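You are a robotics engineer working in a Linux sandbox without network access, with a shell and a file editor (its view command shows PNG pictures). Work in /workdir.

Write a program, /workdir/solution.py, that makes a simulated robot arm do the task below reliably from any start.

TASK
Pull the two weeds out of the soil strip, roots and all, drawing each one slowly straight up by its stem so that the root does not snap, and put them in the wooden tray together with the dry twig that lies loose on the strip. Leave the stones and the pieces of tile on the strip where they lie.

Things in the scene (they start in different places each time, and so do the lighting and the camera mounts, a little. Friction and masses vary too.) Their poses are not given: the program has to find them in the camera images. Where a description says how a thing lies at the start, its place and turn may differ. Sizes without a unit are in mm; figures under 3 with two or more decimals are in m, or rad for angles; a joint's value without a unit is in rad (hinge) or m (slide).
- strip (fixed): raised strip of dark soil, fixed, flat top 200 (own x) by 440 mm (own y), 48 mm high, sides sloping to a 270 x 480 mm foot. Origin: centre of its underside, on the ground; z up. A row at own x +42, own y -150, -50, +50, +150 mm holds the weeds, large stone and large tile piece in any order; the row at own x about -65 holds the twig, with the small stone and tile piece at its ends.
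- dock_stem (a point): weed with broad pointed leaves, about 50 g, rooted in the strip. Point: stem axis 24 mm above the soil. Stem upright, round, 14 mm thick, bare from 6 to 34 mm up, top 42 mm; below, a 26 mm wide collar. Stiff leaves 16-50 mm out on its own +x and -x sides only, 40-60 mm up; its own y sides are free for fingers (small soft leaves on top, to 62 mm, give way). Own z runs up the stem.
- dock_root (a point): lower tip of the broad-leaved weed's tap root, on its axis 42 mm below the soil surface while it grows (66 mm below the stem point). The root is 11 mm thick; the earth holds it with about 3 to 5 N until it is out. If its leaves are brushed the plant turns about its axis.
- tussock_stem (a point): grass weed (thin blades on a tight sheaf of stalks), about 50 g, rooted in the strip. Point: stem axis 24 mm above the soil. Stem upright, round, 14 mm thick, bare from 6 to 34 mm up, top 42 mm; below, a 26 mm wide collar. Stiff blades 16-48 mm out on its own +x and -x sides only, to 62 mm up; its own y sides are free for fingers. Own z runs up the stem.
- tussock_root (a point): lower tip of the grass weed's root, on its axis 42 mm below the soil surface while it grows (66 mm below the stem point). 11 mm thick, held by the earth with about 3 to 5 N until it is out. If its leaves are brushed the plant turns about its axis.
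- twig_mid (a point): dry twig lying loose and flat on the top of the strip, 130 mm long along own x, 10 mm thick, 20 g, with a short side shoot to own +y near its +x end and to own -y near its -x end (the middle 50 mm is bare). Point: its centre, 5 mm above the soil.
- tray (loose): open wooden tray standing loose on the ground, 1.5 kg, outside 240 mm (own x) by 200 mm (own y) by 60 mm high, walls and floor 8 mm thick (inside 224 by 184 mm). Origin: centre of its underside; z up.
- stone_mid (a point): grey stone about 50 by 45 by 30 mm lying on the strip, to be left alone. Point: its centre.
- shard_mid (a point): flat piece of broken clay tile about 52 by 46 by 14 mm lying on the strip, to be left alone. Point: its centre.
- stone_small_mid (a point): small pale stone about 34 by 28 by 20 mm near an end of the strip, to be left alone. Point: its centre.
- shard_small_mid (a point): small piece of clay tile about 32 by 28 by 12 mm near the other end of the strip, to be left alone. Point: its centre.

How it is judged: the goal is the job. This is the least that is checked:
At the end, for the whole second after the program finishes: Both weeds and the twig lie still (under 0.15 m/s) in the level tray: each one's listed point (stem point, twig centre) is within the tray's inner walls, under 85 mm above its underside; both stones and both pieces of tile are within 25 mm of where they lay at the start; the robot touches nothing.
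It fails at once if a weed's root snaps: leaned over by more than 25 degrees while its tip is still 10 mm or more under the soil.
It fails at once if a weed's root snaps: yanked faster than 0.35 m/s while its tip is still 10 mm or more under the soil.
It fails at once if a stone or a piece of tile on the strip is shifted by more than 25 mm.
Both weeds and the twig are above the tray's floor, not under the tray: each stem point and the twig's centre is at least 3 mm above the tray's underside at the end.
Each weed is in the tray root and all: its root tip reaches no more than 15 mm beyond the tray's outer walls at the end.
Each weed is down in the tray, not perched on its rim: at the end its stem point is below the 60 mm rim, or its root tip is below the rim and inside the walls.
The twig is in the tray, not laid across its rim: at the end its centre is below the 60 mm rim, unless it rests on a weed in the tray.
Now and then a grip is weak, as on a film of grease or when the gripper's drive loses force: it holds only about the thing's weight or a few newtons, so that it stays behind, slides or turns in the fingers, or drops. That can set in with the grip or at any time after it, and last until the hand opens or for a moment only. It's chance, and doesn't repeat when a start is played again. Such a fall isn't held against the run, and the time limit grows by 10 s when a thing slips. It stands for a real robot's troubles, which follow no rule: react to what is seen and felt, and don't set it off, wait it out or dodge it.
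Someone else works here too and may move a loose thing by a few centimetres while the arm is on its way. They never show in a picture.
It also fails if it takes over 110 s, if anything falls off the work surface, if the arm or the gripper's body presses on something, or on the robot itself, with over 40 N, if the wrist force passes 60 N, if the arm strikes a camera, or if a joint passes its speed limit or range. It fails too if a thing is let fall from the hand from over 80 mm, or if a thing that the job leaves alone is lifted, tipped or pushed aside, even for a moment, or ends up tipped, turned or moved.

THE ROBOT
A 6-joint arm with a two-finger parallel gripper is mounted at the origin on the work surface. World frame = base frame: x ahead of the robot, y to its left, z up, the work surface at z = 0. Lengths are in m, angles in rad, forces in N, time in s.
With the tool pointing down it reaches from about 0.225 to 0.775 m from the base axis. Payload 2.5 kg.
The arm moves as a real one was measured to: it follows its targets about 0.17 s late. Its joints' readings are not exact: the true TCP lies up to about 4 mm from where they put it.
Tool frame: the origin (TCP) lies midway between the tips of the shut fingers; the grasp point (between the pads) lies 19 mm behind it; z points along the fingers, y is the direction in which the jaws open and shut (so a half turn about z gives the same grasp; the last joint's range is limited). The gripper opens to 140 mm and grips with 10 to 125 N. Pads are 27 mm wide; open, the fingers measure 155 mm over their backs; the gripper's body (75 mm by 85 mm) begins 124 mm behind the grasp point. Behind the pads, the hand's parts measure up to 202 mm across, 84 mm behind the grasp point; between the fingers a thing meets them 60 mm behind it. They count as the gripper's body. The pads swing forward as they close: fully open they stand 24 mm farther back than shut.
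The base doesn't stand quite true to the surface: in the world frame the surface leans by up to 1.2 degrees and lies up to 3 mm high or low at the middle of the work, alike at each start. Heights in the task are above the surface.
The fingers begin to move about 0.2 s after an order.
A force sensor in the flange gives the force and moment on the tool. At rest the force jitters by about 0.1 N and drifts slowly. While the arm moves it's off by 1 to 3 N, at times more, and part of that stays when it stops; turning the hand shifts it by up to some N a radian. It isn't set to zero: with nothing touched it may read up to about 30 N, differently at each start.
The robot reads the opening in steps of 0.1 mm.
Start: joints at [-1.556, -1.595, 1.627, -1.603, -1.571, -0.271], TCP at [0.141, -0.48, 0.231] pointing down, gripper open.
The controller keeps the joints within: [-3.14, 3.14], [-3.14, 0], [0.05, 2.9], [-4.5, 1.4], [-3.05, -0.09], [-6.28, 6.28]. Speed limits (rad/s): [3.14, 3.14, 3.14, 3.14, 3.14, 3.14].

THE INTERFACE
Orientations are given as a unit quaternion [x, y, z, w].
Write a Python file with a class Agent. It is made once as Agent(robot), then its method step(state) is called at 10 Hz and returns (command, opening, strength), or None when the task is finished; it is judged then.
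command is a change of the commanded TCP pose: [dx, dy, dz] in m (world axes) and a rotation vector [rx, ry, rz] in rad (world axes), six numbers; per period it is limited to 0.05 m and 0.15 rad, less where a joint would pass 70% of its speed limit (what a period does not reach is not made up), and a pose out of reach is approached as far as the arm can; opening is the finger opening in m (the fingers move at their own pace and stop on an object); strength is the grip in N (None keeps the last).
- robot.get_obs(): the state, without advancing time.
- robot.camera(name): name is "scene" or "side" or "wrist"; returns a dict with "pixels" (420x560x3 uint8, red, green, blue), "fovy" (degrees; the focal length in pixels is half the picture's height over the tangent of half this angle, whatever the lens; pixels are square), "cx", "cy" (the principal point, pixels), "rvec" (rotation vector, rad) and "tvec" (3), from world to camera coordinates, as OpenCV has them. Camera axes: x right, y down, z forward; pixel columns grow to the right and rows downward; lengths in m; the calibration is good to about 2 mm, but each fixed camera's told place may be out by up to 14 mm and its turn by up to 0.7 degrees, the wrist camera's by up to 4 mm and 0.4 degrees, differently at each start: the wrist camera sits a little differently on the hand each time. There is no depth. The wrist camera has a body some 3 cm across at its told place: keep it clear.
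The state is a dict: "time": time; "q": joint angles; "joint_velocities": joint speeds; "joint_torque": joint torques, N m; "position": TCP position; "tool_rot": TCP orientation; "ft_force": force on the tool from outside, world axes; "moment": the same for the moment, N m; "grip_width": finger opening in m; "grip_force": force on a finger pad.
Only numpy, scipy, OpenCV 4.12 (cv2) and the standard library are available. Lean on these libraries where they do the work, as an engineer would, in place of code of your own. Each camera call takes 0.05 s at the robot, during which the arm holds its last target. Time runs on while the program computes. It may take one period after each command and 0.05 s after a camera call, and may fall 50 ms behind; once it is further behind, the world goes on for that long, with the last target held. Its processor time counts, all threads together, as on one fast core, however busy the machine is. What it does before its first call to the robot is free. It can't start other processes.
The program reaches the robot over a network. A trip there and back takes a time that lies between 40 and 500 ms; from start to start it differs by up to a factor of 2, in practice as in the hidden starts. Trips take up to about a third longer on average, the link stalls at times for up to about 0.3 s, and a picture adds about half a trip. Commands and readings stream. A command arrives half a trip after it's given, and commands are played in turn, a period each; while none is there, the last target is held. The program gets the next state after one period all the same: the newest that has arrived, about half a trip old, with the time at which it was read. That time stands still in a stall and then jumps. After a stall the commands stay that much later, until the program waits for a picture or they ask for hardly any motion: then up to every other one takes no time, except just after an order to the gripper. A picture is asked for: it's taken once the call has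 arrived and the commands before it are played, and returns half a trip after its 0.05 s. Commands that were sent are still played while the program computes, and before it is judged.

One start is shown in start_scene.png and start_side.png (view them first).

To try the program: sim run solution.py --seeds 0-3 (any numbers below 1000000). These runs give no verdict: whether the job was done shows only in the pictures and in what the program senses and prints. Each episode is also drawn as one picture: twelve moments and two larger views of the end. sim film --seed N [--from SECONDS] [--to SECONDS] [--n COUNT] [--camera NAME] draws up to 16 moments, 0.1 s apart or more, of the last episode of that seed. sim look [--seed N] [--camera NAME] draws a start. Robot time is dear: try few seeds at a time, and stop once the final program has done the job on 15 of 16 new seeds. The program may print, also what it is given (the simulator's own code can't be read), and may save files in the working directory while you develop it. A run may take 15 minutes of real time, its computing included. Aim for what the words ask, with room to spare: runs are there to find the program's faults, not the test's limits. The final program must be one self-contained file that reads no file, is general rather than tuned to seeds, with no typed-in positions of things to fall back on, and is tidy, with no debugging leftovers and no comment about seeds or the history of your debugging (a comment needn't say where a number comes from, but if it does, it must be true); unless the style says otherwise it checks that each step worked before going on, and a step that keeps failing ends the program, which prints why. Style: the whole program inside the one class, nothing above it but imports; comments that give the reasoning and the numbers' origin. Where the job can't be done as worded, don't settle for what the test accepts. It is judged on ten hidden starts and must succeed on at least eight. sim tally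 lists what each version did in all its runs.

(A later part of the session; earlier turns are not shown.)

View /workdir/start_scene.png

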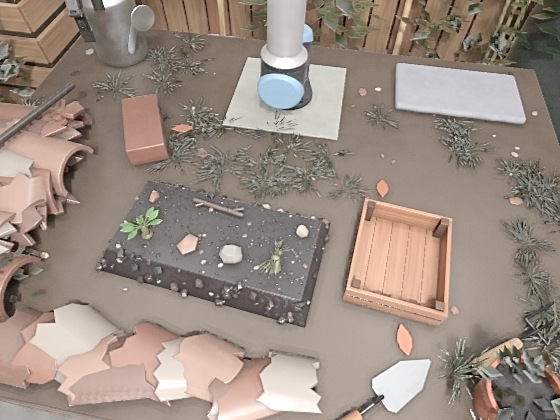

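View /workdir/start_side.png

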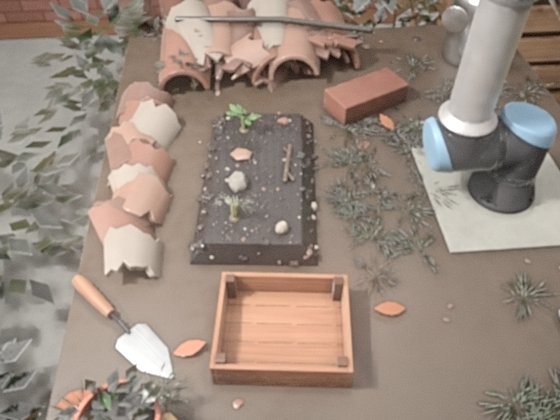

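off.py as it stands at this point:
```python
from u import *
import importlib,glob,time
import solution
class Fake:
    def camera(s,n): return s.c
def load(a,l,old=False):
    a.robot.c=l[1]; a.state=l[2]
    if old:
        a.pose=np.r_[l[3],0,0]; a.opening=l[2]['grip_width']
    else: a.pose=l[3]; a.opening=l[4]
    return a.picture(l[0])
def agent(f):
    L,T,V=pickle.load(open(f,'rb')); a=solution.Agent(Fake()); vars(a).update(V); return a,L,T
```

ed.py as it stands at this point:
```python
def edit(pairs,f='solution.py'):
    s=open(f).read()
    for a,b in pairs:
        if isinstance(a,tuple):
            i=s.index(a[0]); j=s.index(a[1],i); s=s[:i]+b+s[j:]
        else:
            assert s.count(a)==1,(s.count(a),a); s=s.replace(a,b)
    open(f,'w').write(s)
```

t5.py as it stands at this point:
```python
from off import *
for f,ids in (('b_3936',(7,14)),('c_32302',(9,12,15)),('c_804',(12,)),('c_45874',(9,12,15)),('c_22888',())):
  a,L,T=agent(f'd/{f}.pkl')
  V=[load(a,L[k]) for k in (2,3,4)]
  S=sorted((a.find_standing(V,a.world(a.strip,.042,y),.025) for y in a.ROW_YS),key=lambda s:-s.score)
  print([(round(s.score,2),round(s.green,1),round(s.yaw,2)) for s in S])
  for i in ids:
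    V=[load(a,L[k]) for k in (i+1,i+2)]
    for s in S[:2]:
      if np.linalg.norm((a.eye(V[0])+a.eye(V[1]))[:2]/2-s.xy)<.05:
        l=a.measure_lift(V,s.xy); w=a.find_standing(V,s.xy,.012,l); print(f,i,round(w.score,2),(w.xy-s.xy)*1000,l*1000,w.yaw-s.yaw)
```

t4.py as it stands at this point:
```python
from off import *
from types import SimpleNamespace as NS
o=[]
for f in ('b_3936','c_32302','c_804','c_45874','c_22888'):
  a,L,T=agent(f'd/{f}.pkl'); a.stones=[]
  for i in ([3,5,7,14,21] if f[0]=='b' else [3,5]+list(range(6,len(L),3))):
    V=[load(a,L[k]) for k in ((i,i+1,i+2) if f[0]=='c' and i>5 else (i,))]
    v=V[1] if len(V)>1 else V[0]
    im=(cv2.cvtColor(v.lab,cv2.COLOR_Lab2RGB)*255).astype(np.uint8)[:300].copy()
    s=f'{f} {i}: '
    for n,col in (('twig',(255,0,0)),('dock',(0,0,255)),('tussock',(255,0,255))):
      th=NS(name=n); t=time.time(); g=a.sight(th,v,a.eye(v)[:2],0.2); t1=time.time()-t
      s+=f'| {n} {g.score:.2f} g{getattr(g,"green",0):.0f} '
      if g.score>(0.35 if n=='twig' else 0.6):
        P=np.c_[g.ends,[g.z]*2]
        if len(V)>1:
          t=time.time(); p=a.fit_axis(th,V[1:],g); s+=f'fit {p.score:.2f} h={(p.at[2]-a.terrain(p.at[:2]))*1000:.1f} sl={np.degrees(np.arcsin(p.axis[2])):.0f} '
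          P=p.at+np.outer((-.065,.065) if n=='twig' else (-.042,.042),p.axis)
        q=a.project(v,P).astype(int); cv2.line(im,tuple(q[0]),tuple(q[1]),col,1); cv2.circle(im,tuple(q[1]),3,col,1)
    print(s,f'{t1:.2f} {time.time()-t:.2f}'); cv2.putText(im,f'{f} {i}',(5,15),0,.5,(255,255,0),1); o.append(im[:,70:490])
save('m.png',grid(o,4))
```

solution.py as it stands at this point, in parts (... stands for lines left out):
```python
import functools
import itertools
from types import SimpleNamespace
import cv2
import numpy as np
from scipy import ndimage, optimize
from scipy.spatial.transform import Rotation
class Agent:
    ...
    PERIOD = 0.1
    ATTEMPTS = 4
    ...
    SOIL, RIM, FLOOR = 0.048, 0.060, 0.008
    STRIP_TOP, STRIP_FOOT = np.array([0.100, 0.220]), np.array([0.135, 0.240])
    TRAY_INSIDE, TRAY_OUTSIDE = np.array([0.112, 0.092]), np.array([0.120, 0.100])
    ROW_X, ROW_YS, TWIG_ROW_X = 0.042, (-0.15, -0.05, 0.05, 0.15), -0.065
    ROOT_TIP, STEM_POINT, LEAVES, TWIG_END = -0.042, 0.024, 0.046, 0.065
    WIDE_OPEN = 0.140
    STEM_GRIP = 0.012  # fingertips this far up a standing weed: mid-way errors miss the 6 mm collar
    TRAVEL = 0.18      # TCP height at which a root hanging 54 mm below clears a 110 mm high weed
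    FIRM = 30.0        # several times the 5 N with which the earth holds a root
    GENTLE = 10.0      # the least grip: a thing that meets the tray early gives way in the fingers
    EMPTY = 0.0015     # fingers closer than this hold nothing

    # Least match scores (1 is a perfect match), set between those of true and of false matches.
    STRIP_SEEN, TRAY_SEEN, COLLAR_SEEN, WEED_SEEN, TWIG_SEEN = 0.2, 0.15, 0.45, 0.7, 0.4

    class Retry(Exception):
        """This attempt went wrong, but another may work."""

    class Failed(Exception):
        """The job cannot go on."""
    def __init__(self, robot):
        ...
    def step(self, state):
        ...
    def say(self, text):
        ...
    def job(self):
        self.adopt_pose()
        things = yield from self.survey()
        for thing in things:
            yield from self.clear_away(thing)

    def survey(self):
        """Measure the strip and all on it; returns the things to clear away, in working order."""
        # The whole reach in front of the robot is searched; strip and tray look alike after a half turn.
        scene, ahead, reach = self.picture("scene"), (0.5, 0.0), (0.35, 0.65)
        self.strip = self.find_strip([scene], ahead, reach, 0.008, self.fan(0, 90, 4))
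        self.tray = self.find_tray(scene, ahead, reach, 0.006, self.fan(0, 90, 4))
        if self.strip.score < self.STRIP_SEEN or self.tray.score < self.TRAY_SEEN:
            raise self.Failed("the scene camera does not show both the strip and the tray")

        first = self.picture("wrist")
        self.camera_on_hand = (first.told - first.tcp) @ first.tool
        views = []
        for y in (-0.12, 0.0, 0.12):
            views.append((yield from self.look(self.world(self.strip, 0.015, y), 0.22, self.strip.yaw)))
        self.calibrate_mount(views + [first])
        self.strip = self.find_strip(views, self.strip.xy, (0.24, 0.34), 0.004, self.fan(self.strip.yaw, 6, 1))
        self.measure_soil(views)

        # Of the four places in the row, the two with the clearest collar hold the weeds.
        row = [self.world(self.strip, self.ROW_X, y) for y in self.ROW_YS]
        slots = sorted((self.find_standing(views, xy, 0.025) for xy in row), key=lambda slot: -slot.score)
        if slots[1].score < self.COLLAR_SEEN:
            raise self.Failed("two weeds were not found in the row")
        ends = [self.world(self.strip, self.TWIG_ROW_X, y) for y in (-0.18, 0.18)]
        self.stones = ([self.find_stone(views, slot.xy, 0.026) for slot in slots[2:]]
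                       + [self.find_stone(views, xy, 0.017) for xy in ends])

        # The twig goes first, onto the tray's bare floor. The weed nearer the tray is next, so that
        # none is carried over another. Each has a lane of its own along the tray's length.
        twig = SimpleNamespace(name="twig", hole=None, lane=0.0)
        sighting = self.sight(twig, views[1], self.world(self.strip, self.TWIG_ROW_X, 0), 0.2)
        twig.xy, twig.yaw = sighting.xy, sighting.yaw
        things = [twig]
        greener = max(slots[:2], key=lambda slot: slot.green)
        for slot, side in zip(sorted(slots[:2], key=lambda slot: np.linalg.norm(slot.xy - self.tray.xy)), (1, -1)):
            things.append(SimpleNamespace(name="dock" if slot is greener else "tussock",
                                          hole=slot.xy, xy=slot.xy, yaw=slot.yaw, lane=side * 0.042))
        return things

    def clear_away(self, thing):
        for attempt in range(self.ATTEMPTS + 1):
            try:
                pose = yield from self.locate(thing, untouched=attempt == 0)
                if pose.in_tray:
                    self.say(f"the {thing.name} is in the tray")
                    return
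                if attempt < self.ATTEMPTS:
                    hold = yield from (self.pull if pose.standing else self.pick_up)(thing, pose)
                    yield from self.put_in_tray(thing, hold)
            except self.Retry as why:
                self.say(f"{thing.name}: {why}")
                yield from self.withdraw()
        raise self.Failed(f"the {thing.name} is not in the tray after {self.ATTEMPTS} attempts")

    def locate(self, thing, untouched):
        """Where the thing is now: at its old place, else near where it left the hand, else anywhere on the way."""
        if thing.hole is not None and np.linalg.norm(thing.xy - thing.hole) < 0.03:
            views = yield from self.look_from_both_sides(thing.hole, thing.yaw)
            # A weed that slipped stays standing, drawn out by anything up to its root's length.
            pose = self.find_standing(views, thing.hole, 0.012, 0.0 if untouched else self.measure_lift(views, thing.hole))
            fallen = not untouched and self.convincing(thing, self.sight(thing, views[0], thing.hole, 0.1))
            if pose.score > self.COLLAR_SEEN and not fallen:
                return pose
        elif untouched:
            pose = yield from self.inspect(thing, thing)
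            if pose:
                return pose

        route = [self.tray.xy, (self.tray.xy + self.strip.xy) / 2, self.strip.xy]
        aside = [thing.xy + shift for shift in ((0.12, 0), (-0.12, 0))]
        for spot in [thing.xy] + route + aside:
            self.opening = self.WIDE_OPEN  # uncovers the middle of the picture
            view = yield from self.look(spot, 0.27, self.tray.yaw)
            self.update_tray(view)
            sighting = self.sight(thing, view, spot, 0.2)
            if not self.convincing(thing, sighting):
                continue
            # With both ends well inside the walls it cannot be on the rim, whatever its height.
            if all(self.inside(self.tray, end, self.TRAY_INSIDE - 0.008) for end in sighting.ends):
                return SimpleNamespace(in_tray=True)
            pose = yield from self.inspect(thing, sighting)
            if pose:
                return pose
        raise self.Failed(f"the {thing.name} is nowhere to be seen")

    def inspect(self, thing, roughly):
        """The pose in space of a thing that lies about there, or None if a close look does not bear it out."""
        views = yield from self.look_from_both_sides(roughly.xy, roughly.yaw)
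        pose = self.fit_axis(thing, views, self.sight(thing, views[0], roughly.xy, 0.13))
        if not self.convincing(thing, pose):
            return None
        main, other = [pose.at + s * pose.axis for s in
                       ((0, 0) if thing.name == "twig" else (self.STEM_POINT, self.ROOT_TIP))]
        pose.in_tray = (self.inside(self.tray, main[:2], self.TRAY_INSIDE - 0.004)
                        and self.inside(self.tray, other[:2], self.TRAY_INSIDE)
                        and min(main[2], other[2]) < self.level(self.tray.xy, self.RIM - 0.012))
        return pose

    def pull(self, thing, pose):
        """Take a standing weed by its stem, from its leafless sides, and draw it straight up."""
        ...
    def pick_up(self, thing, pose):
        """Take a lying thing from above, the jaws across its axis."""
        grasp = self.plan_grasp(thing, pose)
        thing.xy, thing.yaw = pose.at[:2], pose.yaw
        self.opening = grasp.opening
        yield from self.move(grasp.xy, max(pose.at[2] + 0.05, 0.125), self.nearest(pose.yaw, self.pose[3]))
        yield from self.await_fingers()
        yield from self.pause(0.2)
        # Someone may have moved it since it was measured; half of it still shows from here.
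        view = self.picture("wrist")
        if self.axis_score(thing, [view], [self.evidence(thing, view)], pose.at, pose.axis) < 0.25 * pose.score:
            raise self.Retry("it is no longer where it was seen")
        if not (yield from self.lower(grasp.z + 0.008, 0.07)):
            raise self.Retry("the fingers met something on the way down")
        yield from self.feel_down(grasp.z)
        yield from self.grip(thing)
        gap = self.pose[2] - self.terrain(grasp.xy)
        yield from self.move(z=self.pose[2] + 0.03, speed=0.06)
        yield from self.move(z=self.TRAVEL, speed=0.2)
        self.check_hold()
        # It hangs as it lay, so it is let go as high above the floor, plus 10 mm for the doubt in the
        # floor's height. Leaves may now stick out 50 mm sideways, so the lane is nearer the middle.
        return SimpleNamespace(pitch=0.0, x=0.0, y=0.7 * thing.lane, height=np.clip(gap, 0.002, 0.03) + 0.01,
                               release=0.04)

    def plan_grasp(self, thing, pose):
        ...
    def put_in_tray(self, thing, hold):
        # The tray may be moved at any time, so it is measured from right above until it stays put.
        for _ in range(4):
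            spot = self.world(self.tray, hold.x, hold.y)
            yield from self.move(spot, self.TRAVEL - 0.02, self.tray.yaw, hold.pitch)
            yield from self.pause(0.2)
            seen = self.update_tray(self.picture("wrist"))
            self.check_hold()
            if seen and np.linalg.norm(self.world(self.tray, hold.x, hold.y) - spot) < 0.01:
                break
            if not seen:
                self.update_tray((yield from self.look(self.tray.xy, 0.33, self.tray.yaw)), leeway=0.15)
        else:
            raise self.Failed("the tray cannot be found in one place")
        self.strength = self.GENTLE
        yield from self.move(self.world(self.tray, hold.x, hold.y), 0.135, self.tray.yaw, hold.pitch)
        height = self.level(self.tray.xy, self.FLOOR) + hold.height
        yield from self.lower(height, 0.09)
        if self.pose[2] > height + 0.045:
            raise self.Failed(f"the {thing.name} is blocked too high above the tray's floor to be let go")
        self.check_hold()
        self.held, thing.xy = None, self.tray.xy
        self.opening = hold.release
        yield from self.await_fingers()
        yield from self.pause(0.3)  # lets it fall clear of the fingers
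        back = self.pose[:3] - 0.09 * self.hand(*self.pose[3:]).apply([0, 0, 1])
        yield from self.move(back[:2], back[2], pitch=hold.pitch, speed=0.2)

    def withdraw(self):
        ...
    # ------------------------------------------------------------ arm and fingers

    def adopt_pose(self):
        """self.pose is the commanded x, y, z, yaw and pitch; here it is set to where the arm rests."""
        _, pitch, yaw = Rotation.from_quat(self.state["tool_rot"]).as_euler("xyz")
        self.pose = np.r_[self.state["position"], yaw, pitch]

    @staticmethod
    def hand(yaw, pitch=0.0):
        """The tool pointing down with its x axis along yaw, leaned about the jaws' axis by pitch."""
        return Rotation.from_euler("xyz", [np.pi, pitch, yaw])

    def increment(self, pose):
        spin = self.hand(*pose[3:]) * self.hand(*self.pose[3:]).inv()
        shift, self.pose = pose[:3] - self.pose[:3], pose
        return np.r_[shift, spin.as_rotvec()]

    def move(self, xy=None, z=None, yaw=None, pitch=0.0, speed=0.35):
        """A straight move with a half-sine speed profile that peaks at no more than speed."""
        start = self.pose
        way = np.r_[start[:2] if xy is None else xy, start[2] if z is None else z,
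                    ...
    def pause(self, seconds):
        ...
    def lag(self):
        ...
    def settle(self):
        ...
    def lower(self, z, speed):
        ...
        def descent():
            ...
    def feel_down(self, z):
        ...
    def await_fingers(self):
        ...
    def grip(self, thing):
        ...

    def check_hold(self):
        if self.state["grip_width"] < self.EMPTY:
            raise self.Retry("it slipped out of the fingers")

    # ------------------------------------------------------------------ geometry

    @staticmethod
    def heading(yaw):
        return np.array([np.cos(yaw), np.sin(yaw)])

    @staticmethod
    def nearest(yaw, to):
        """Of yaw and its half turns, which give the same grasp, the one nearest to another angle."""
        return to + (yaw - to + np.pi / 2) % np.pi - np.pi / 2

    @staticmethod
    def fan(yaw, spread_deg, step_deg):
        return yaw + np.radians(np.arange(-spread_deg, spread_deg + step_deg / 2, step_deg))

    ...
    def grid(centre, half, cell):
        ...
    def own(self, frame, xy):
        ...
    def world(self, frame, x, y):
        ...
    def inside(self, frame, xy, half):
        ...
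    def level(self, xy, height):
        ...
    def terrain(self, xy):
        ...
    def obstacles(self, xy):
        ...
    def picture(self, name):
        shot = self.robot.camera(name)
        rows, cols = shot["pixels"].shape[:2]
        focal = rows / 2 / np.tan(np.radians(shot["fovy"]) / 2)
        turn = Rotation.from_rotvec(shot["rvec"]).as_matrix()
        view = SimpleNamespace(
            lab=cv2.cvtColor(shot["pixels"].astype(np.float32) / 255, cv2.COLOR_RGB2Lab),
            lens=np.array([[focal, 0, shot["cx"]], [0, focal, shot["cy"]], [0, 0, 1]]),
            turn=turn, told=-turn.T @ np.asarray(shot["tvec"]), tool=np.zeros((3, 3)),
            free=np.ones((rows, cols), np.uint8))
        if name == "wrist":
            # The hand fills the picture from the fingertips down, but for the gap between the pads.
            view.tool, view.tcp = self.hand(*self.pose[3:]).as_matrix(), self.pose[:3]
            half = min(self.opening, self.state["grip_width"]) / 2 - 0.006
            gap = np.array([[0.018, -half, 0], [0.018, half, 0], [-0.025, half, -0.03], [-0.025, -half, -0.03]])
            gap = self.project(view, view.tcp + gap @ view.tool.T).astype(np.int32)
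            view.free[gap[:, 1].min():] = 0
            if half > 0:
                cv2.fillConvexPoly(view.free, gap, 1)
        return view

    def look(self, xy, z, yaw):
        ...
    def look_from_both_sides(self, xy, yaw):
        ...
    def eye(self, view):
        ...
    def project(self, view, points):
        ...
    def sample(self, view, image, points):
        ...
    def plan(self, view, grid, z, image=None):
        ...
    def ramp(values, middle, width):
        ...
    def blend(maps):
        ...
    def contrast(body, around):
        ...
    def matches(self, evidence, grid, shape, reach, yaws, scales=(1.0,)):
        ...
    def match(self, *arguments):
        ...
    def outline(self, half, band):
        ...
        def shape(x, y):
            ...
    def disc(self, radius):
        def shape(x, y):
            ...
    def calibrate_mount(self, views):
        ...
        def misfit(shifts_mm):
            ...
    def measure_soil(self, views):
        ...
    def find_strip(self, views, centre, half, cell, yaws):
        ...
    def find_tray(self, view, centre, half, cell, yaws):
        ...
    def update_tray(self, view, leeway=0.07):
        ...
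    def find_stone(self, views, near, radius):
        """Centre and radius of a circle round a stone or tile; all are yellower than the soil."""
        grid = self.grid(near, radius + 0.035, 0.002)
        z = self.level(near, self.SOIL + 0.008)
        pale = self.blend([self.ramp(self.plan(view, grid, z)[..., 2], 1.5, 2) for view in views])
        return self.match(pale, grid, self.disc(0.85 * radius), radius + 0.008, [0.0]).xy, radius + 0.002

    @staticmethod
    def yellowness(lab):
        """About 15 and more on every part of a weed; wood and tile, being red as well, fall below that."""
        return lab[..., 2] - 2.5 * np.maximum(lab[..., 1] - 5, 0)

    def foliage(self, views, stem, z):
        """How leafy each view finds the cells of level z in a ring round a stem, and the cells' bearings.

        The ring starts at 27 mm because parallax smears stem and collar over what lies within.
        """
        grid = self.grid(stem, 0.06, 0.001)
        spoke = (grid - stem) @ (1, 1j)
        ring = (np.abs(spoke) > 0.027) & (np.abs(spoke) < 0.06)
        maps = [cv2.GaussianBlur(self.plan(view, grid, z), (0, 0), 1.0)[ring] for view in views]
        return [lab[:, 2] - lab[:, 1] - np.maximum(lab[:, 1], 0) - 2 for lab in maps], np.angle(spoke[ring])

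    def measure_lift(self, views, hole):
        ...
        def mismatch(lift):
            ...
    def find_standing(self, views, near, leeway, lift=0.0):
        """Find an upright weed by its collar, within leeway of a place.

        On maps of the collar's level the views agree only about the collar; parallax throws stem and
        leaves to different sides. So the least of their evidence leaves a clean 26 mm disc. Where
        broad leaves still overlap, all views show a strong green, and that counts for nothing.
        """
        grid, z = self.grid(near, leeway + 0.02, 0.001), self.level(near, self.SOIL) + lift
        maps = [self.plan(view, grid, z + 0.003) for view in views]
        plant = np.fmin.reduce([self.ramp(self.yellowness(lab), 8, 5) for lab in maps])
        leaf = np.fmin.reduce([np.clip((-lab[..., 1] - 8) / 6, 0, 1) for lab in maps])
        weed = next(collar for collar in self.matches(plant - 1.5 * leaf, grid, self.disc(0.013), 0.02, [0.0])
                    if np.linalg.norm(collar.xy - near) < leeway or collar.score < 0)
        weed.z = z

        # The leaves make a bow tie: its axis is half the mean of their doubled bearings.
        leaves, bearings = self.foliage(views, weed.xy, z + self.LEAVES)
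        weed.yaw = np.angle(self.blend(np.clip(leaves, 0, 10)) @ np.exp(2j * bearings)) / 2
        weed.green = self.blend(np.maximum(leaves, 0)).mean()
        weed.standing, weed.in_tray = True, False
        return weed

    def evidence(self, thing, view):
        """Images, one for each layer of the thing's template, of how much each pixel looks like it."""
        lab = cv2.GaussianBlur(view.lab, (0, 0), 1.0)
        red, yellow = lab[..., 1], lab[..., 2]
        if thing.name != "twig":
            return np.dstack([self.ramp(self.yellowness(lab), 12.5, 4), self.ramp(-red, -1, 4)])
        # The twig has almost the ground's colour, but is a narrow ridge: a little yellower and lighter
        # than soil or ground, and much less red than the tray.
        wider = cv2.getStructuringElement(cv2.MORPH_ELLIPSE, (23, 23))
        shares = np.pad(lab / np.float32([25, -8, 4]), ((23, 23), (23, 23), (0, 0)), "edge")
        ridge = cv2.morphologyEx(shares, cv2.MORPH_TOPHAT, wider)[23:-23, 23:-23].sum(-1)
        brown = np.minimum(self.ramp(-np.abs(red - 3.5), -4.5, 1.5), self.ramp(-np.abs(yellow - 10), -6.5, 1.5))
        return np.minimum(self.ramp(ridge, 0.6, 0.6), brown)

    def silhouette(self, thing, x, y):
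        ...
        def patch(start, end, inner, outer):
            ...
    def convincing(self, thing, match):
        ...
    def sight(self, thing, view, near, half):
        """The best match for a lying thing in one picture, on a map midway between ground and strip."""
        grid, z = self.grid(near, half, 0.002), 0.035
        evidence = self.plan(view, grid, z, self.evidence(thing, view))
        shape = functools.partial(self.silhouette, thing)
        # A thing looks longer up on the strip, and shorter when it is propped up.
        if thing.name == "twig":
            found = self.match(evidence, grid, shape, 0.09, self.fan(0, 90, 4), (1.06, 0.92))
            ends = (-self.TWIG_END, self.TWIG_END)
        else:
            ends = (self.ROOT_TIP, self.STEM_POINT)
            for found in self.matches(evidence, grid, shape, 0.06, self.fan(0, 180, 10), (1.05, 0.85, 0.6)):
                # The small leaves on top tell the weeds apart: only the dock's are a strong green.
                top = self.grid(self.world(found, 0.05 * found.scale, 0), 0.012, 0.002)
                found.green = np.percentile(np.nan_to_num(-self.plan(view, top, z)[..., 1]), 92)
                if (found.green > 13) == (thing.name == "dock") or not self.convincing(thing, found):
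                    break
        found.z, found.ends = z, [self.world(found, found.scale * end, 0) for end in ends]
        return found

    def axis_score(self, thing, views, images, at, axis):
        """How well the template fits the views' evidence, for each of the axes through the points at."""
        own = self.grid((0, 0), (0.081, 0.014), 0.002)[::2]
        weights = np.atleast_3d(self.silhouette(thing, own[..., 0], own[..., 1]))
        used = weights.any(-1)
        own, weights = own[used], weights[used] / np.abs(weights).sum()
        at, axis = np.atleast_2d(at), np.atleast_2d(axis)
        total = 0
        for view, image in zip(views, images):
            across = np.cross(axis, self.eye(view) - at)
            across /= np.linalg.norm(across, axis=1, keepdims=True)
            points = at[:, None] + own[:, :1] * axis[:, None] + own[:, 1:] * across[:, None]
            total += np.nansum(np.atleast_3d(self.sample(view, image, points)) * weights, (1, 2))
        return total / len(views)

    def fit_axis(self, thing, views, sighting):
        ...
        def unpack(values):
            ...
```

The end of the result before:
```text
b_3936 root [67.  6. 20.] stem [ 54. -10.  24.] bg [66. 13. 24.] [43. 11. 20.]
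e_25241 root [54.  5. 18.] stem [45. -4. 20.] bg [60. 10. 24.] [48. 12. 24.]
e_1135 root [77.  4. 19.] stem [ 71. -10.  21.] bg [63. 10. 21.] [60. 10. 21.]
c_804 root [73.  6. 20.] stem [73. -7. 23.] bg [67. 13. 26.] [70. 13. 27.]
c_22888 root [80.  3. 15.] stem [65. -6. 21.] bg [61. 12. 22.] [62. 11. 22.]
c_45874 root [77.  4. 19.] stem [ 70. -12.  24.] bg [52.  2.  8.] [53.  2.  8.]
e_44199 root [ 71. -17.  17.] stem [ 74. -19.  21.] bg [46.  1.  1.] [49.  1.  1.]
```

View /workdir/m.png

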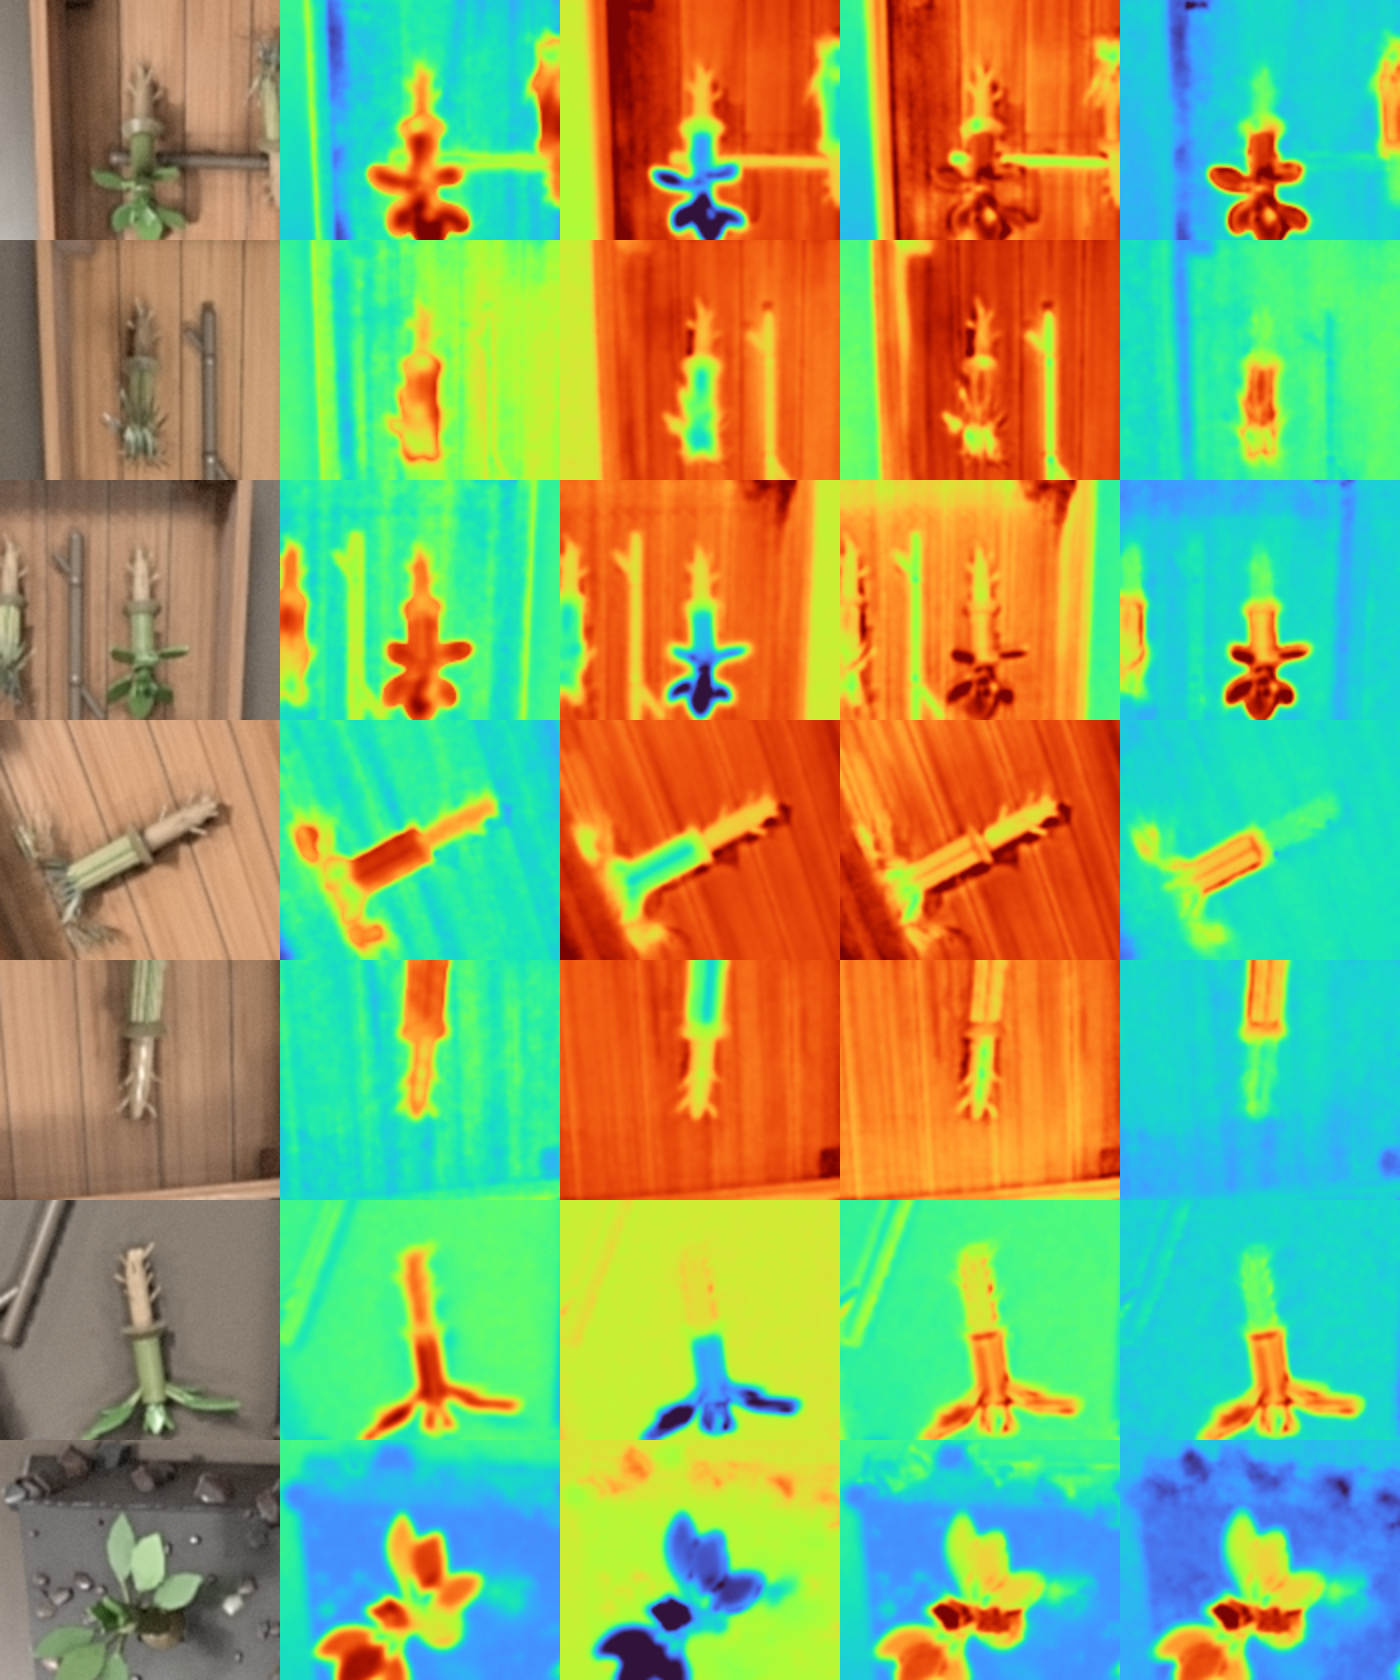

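```bash
cd /workdir; cat > t9.py <<'E'
from off import *
o=[]
for f in sorted(glob.glob('d/[b-z]_*.pkl')):
  a,L,T=agent(f)
  V=[load(a,L[k]) for k in (2,3,4)]
  S=sorted((a.find_standing(V,a.world(a.strip,.042,y),.025) for y in a.ROW_YS),key=lambda s:-s.score)
  print(f,round(a.strip.score,2),' '.join(f'{s.score:.2f} g{s.green:.1f} {a.own(a.strip,s.xy)*1000}' for s in S))
  g=a.grid(a.strip.xy,(.15,.26),.001); M=[a.plan(v,g,a.level(g,.051)) for v in V]
  m=np.nan_to_num(np.fmin.reduce([a.yellowness(l) for l in M]))
  im=np.ascontiguousarray(cv2.applyColorMap(np.clip(40+8*m,0,255).astype(np.uint8),cv2.COLORMAP_TURBO)[...,::-1])
  st=[a.find_stone(V,s.xy,.026) for s in S[2:]]+[a.find_stone(V,a.world(a.strip,-.065,y),.017) for y in(-.18,.18)]
  im2=np.uint8(a.blend([a.plan(v,g,a.level(g,.056),L[k][1]['pixels'].astype(np.float32)) for v,k in zip(V,(2,3,4))]))
  px=lambda xy:tuple(((xy-g[0,0])*1000).astype(int)[::-1].tolist())
  for c,r in st+[(s.xy,.013) for s in S[:2]]: cv2.circle(im2,px(c),int(r*1000),(255,0,0),1)
  cv2.polylines(im2,[np.array([px(a.world(a.strip,x*.1,y*.22)) for x,y in((1,1),(1,-1),(-1,-1),(-1,1))])],True,(255,255,0))
  o+=[im,im2]
save('m.png',grid(o[-16:],4))
E
python3 t9.py
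```

View /workdir/m.png

```text
d/b_3936.pkl 0.43 0.71 g6.0 [ 45.11   -50.5727] 0.69 g1.1 [ 47.2297 148.7153] 0.12 g0.3 [37.7766 58.4949] 0.05 g0.1 [  32.6861 -141.2107]
d/c_22888.pkl 0.36 0.83 g1.4 [  42.9976 -149.9302] 0.75 g6.0 [54.1103 48.8419] 0.17 g0.2 [ 39.4468 -42.159 ] 0.14 g0.2 [ 51.6059 141.6497]
d/c_32302.pkl 0.43 0.78 g0.9 [ 40.0246 -49.6871] 0.75 g6.9 [  38.0492 -149.3743] 0.12 g0.2 [31.4483 53.6962] 0.10 g0.3 [ 32.6998 161.5977]
d/c_45874.pkl 0.44 0.82 g1.1 [  45. -146.] 0.73 g6.4 [ 43. -45.] 0.12 g0.1 [ 42. 145.] 0.11 g0.1 [50. 63.]
d/c_804.pkl 0.48 0.77 g0.6 [ 42.3486 153.9848] 0.63 g6.6 [  42.4358 -145.019 ] 0.12 g0.1 [ 51.1897 -36.7505] 0.07 g0.1 [61.8742 36.2154]
d/e_1135.pkl 0.42 0.83 g0.9 [ 42.9976 -49.9302] 0.68 g6.6 [  42. -150.] 0.11 g0.5 [ 57.961  151.1161] 0.08 g0.1 [54.48   57.8898]
d/e_25241.pkl 0.55 0.77 g5.3 [40.0012 49.9302] 0.73 g1.1 [ 39.9663 150.9296] 0.12 g0.1 [ 29.1126 -53.4519] 0.11 g0.1 [  28.7287 -142.4586]
d/e_44199.pkl 0.5 0.78 g0.7 [46.8361 53.2576] 0.44 g5.4 [ 48.8857 152.3636] 0.11 g0.1 [  51.4106 -138.4917] 0.06 g0.0 [ 38.0097 -31.183 ]
```

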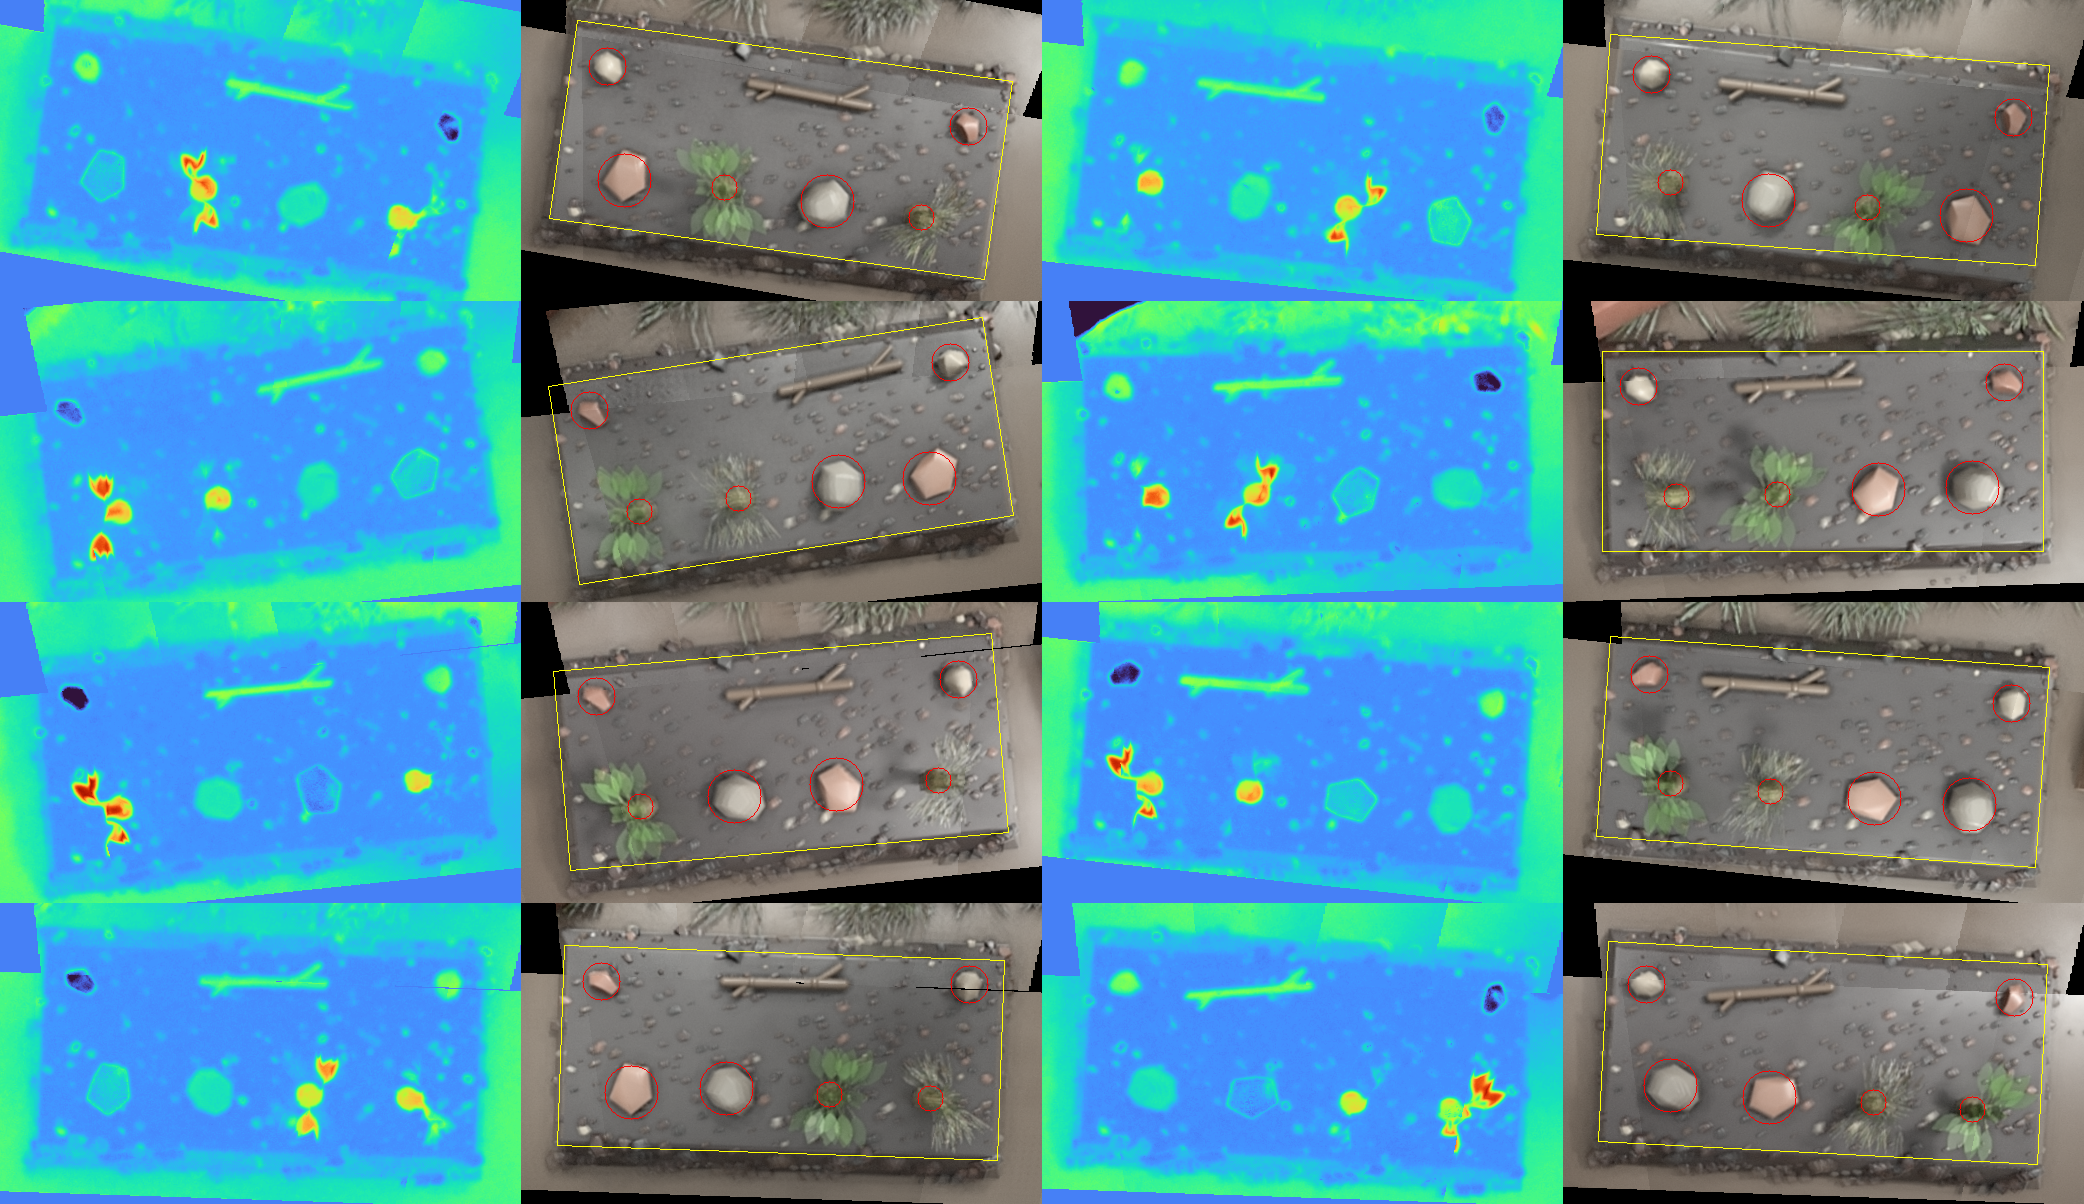

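```bash
cd /workdir; python3 - <<'E'
from ed import edit
edit([
(("    def yellowness(lab):","    def foliage"),'''    def yellowness(lab):
        """About 15 and more on every part of a weed; wood and tile, being red as well, fall below that.

        Lab's a and b shrink in shadow in step with L + 16, so dark pixels are scaled up to L = 45.
        """
        shade = np.clip(61 / (lab[..., 0] + 16), 1, 1.8)
        return shade * (lab[..., 2] - 4 * np.maximum(lab[..., 1] - 6, 0))

'''),
(("        if thing.name != \"twig\":\n            return np.dstack","        brown = np.min"),'''        if thing.name != "twig":
            # The tray's yellowness varies with the light, so a weed has to stand out from its surroundings.
            plant = self.ridges(np.maximum(self.yellowness(lab), 6), 35)
            return np.dstack([self.ramp(plant, 5, 3), self.ramp(-red, -0.5, 3.5)])
        # The twig has almost the ground's colour, but is a narrow ridge: a little yellower and lighter
        # than soil or ground, and much less red than the tray.
        ridge = self.ridges(lab / np.float32([25, -8, 4]), 23).sum(-1)
'''),
("    def evidence(self",'''    @staticmethod
    def ridges(image, width):
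        """How far features narrower than width pixels rise above what is round them."""
        padded = cv2.copyMakeBorder(image, *[width] * 4, cv2.BORDER_REPLICATE)
        probe = cv2.getStructuringElement(cv2.MORPH_ELLIPSE, (width, width))
        return cv2.morphologyEx(padded, cv2.MORPH_TOPHAT, probe)[width:-width, width:-width]

    def evidence(self'''),
("view.free[gap[:, 1].min():] = 0","view.free[gap[:2, 1].max():] = 0"),
(("            ends = (self.ROOT_TIP, self.STEM_POINT)\n            for found","        found.z, found.ends"),'''            found = self.own_kind(thing, view, z, self.matches(evidence, grid, shape, 0.06, self.fan(0, 180, 10),
                                                               (1.05, 0.85, 0.65)))
            ends = (self.ROOT_TIP, self.STEM_POINT)
'''),
("    def axis_score(",'''    def own_kind(self, weed, view, z, matches):
        """The best of the matches that is this weed and not the other one."""
        others = [thing.hole for thing in self.things if thing is not weed and thing.rooted]
        candidates = []
        for found in itertools.islice(matches, 8):
            # The other weed's leaves and stem make chance matches of up to 0.65 round about it.
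            if any(np.linalg.norm(found.xy - other) < 0.075 for other in others):
                found.score -= 0.2
            # The small leaves on top tell the weeds apart: a is below -15 on the dock's, above -10 on the grass.
            top = self.grid(self.world(found, 0.05 * found.scale, 0), 0.012, 0.002)
            found.green = np.percentile(np.nan_to_num(-self.plan(view, top, z)[..., 1]), 92)
            if (found.green > 13) != (weed.name == "dock"):
                if self.convincing(weed, found):
                    others.append(self.world(found, 0.02, 0))
                found.score = 0.0
            candidates.append(found)
        return max(candidates, key=lambda found: found.score)

    def axis_score('''),
("0.45, 0.7, 0.4","0.35, 0.58, 0.4"),
(("    def locate(","    def inspect("),'''    def locate(self, thing, untouched):
        """Where the thing is now: where it was, else near where it left the hand, else anywhere on the way."""
        stayed = np.linalg.norm(thing.xy - thing.seen) < 0.03
        if stayed:
            pose = yield from (self.inspect_hole(thing, untouched) if thing.rooted else self.inspect(thing, thing))
            if pose:
                return pose

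        spots = [thing.xy, self.tray.xy, (self.tray.xy + self.strip.xy) / 2, self.strip.xy,
                 thing.xy + (0.12, 0), thing.xy - (0.12, 0)]
        for spot in spots:
            self.opening = self.WIDE_OPEN  # uncovers the middle of the picture
            view = yield from self.look(spot, 0.26, self.tray.yaw)
            self.update_tray(view)
            sighting = self.sight(thing, view, spot, 0.18)
            if not self.convincing(thing, sighting):
                continue
            # With both ends well inside the walls it cannot be on the rim, whatever its height.
            if all(self.inside(self.tray, end, self.TRAY_INSIDE - 0.008) for end in sighting.ends):
                return SimpleNamespace(in_tray=True, standing=False)
            pose = yield from self.inspect(thing, sighting)
            if pose:
                return pose

        pose = thing.rooted and (yield from self.inspect_hole(thing, False))
        if not pose:
            raise self.Failed(f"the {thing.name} is nowhere to be seen")
        return pose

    def inspect_hole(self, weed, untouched):
        """The pose of a weed that stands in its hole, or None if it does not."""
        views = yield from self.look_from_both_sides(weed.hole, weed.yaw)
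        if untouched:
            pose = self.find_standing(views, weed.hole, 0.012)
        elif self.convincing(weed, self.sight(weed, views[0], weed.hole, 0.1)):
            return None  # it came out and fell over
        else:
            pose = self.find_standing(views, weed.hole, 0.012, self.measure_lift(views, weed.hole))
        return pose if pose.score > self.COLLAR_SEEN else None

'''),
("                if pose.in_tray:\n","                thing.rooted = pose.standing\n                if pose.in_tray:\n"),
("        thing.xy, thing.yaw = pose.at[:2], pose.yaw\n","        thing.xy = thing.seen = pose.at[:2]\n        thing.yaw = pose.yaw\n"),
("        self.held, thing.xy = None, self.tray.xy\n","        self.held, thing.xy = None, self.tray.xy\n"),
(("        twig = SimpleNamespace(name","    def clear_away"),'''        # A thing was last measured at .seen, and is believed to be at .xy now.
        twig = SimpleNamespace(name="twig", rooted=False, lane=0.0)
        sighting = self.sight(twig, views[1], self.world(self.strip, self.TWIG_ROW_X, 0), 0.2)
        twig.xy, twig.seen, twig.yaw = sighting.xy, sighting.xy, sighting.yaw
        self.things = [twig]
        leafier = max(slots[:2], key=lambda slot: slot.leafiness)
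        for slot, side in zip(sorted(slots[:2], key=lambda slot: np.linalg.norm(slot.xy - self.tray.xy)), (1, -1)):
            self.things.append(SimpleNamespace(name="dock" if slot is leafier else "tussock", rooted=True, hole=slot.xy,
                                               xy=slot.xy, seen=slot.xy, yaw=slot.yaw, lane=side * 0.042))

'''),
("        things = yield from self.survey()\n        for thing in things:","        yield from self.survey()\n        for thing in self.things:"),
("Measure the strip and all on it; returns the things to clear away, in working order.","Measure the strip and all on it, and list the things to clear away in working order."),
("weed.green =","weed.leafiness ="),
])
E
sed -i 's/s\.green/s.leafiness/' t9.py t5.py; python3 t9.py; python3 t5.py | grep -v '^\['
sed -i "s/a.stones=\[\]/a.stones=[]; a.things=[]/; s/'c_22888'):/'c_22888','e_25241','e_1135'):/; s/for i in (\[3,5,7,14,21\] if f\[0\]=='b' else/for i in ([3,5,7,14,21] if f[0]=='b' else [10,14,18] if f=='e_1135' else [14,18,20,21,22,23] if f[0]=='e' else/; s/else 0.6)/else 0.55)/" t4.py; python3 t4.py | cut -c1-150
```

```text
d/b_3936.pkl 0.43 0.69 g1.0 [ 47.3689 147.7251] 0.67 g6.0 [ 45.2492 -51.563 ] 0.11 g0.3 [37.7766 58.4949] 0.05 g0.2 [  30.4272 -139.5085]
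d/c_22888.pkl 0.36 0.84 g1.4 [  42.9976 -149.9302] 0.73 g6.0 [54.1103 48.8419] 0.18 g0.2 [ 49.6108 141.5102] 0.15 g0.2 [ 38.519  -43.2263]
d/c_32302.pkl 0.43 0.81 g0.9 [ 40.0246 -49.6871] 0.74 g6.9 [  38.0492 -149.3743] 0.11 g0.2 [32.9053 56.5028] 0.11 g0.3 [ 29.7367 162.067 ]
d/c_45874.pkl 0.44 0.82 g1.1 [  44. -147.] 0.73 g6.4 [ 43. -46.] 0.13 g0.1 [51. 64.] 0.12 g0.1 [ 39. 142.]
d/c_804.pkl 0.48 0.80 g0.6 [ 42.3486 153.9848] 0.59 g6.6 [  42.5229 -144.0228] 0.12 g0.1 [ 51.1897 -36.7505] 0.09 g0.0 [61.0523 38.2949]
d/e_1135.pkl 0.42 0.84 g0.9 [ 42.9976 -49.9302] 0.70 g6.5 [  41.0024 -150.0698] 0.11 g0.5 [ 57.961  151.1161] 0.07 g0.1 [57.4727 58.0991]
d/e_25241.pkl 0.55 0.74 g1.1 [ 40.0012 149.9302] 0.74 g5.3 [40.0012 49.9302] 0.14 g0.0 [  27.6944 -141.4941] 0.11 g0.2 [ 33.3545 -60.308 ]
d/e_44199.pkl 0.5 0.83 g0.7 [46.8885 52.2589] 0.61 g5.3 [ 48.9904 150.3664] 0.11 g0.1 [  53.4079 -138.387 ] 0.09 g0.0 [ 38.0097 -31.183 ]
b_3936 7 0.72 [-1.  0.] 2.0 0.1014441028352071
b_3936 14 0.71 [0. 0.] 0.0 -0.006588339155008116
c_32302 9 0.73 [0. 0.] 22.0 0.053762323156040515
c_32302 15 0.57 [1. 0.] 26.000000000000004 0.02577444311080919
c_804 12 0.53 [ -1. -10.] 0.0 0.009826772605103395
c_45874 9 0.65 [2. 0.] 26.000000000000004 -0.027906668266554968
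b_3936 3: | twig 0.76 g0 | dock 0.51 g26 | tussock 0.52 g5  0.45 0.45
b_3936 5: | twig 0.79 g0 | dock 0.55 g21 | tussock 0.41 g8  0.43 0.43
b_3936 7: | twig 0.78 g0 | dock 0.00 g4 | tussock 0.46 g4  0.44 0.44
b_3936 14: | twig 0.63 g0 | dock 0.00 g5 | tussock 0.80 g5  0.47 0.47
b_3936 21: | twig 0.47 g0 | dock 0.48 g16 | tussock 0.82 g13  0.44 0.44
c_32302 3: | twig 0.82 g0 | dock 0.45 g25 | tussock 0.42 g6  0.43 0.43
c_32302 5: | twig 0.85 g0 | dock 0.00 g7 | tussock 0.39 g7  0.44 0.44
c_32302 6: | twig 0.59 g0 fit 0.59 h=2.4 sl=0 | dock 0.00 g0 | tussock 0.29 g0  0.44 0.44
c_32302 9: | twig 0.25 g0 | dock 0.50 g24 | tussock 0.44 g7  0.46 0.46
c_32302 12: | twig 0.67 g0 fit 0.36 h=-6.7 sl=4 | dock 0.00 g8 | tussock 0.93 g8 fit 0.98 h=11.0 sl=12  0.46 0.15
c_32302 15: | twig 0.30 g0 | dock 0.45 g24 | tussock 0.47 g0  0.44 0.44
c_804 3: | twig 0.78 g0 | dock 0.54 g25 | tussock 0.57 g5  0.44 0.44
c_804 5: | twig 0.81 g0 | dock 0.00 g8 | tussock 0.46 g8  0.49 0.49
c_804 6: | twig 0.56 g0 fit 0.53 h=3.6 sl=1 | dock 0.00 g6 | tussock 0.54 g6  0.46 0.46
c_804 9: | twig 0.58 g0 fit 0.58 h=4.9 sl=-1 | dock 0.00 g2 | tussock 0.91 g2 fit 0.92 h=17.5 sl=-3  0.48 0.21
c_804 12: | twig 0.31 g0 | dock 0.97 g25 fit 0.97 h=13.5 sl=33 | tussock 0.30 g10  0.43 0.43
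c_45874 3: | twig 0.77 g0 | dock 0.54 g26 | tussock 0.47 g8  0.43 0.43
c_45874 5: | twig 0.81 g0 | dock 0.52 g25 | tussock 0.00 g25  0.43 0.43
c_45874 6: | twig 0.60 g0 fit 0.57 h=1.7 sl=-0 | dock 0.00 g-7 | tussock 0.50 g-7  0.45 0.45
c_45874 9: | twig 0.28 g0 | dock 0.52 g26 | tussock 0.51 g8  0.45 0.45
c_45874 12: | twig 0.60 g0 fit 0.60 h=3.1 sl=0 | dock 0.96 g16 fit 0.98 h=8.4 sl=-1 | tussock 0.41 g0  0.45 0.45
c_45874 15: | twig 0.64 g0 fit 0.59 h=4.9 sl=-1 | dock 0.96 g20 fit 0.97 h=10.2 sl=-2 | tussock 0.37 g0  0.44 0.44
c_22888 3: | twig 0.79 g0 | dock 0.48 g21 | tussock 0.44 g1  0.44 0.44
c_22888 5: | twig 0.82 g0 | dock 0.00 g5 | tussock 0.38 g5  0.45 0.45
c_22888 6: | twig 0.72 g0 fit 0.72 h=2.9 sl=0 | dock 0.00 g0 | tussock 0.31 g0  0.44 0.44
c_22888 9: | twig 0.75 g0 fit 0.72 h=3.6 sl=1 | dock 0.84 g20 fit 0.93 h=15.0 sl=8 | tussock 0.38 g11  0.44 0.44
c_22888 12: | twig 0.22 g0 | dock 0.00 g0 | tussock 0.89 g0 fit 0.90 h=12.9 sl=34  0.44 0.18
e_25241 14: | twig 0.70 g0 | dock 0.00 g-4 | tussock 0.46 g-4  0.44 0.44
e_25241 18: | twig 0.70 g0 | dock 0.00 g6 | tussock 0.77 g6  0.44 0.44
e_25241 20: | twig 0.26 g0 | dock 0.32 g17 | tussock 0.45 g3  0.44 0.44
e_25241 21: | twig 0.24 g0 | dock 0.53 g20 | tussock 0.42 g12  0.44 0.44
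e_25241 22: | twig 0.68 g0 | dock 0.00 g5 | tussock 0.82 g5  0.44 0.44
e_25241 23: | twig 0.56 g0 | dock 0.00 g4 | tussock 0.61 g4  0.44 0.44
e_1135 10: | twig 0.73 g0 | dock 0.00 g0 | tussock 0.43 g0  0.44 0.44
e_1135 14: | twig 0.75 g0 | dock 0.00 g6 | tussock 0.83 g6  0.43 0.43
e_1135 18: | twig 0.74 g0 | dock 0.87 g17 | tussock 0.83 g6  0.46 0.46
```

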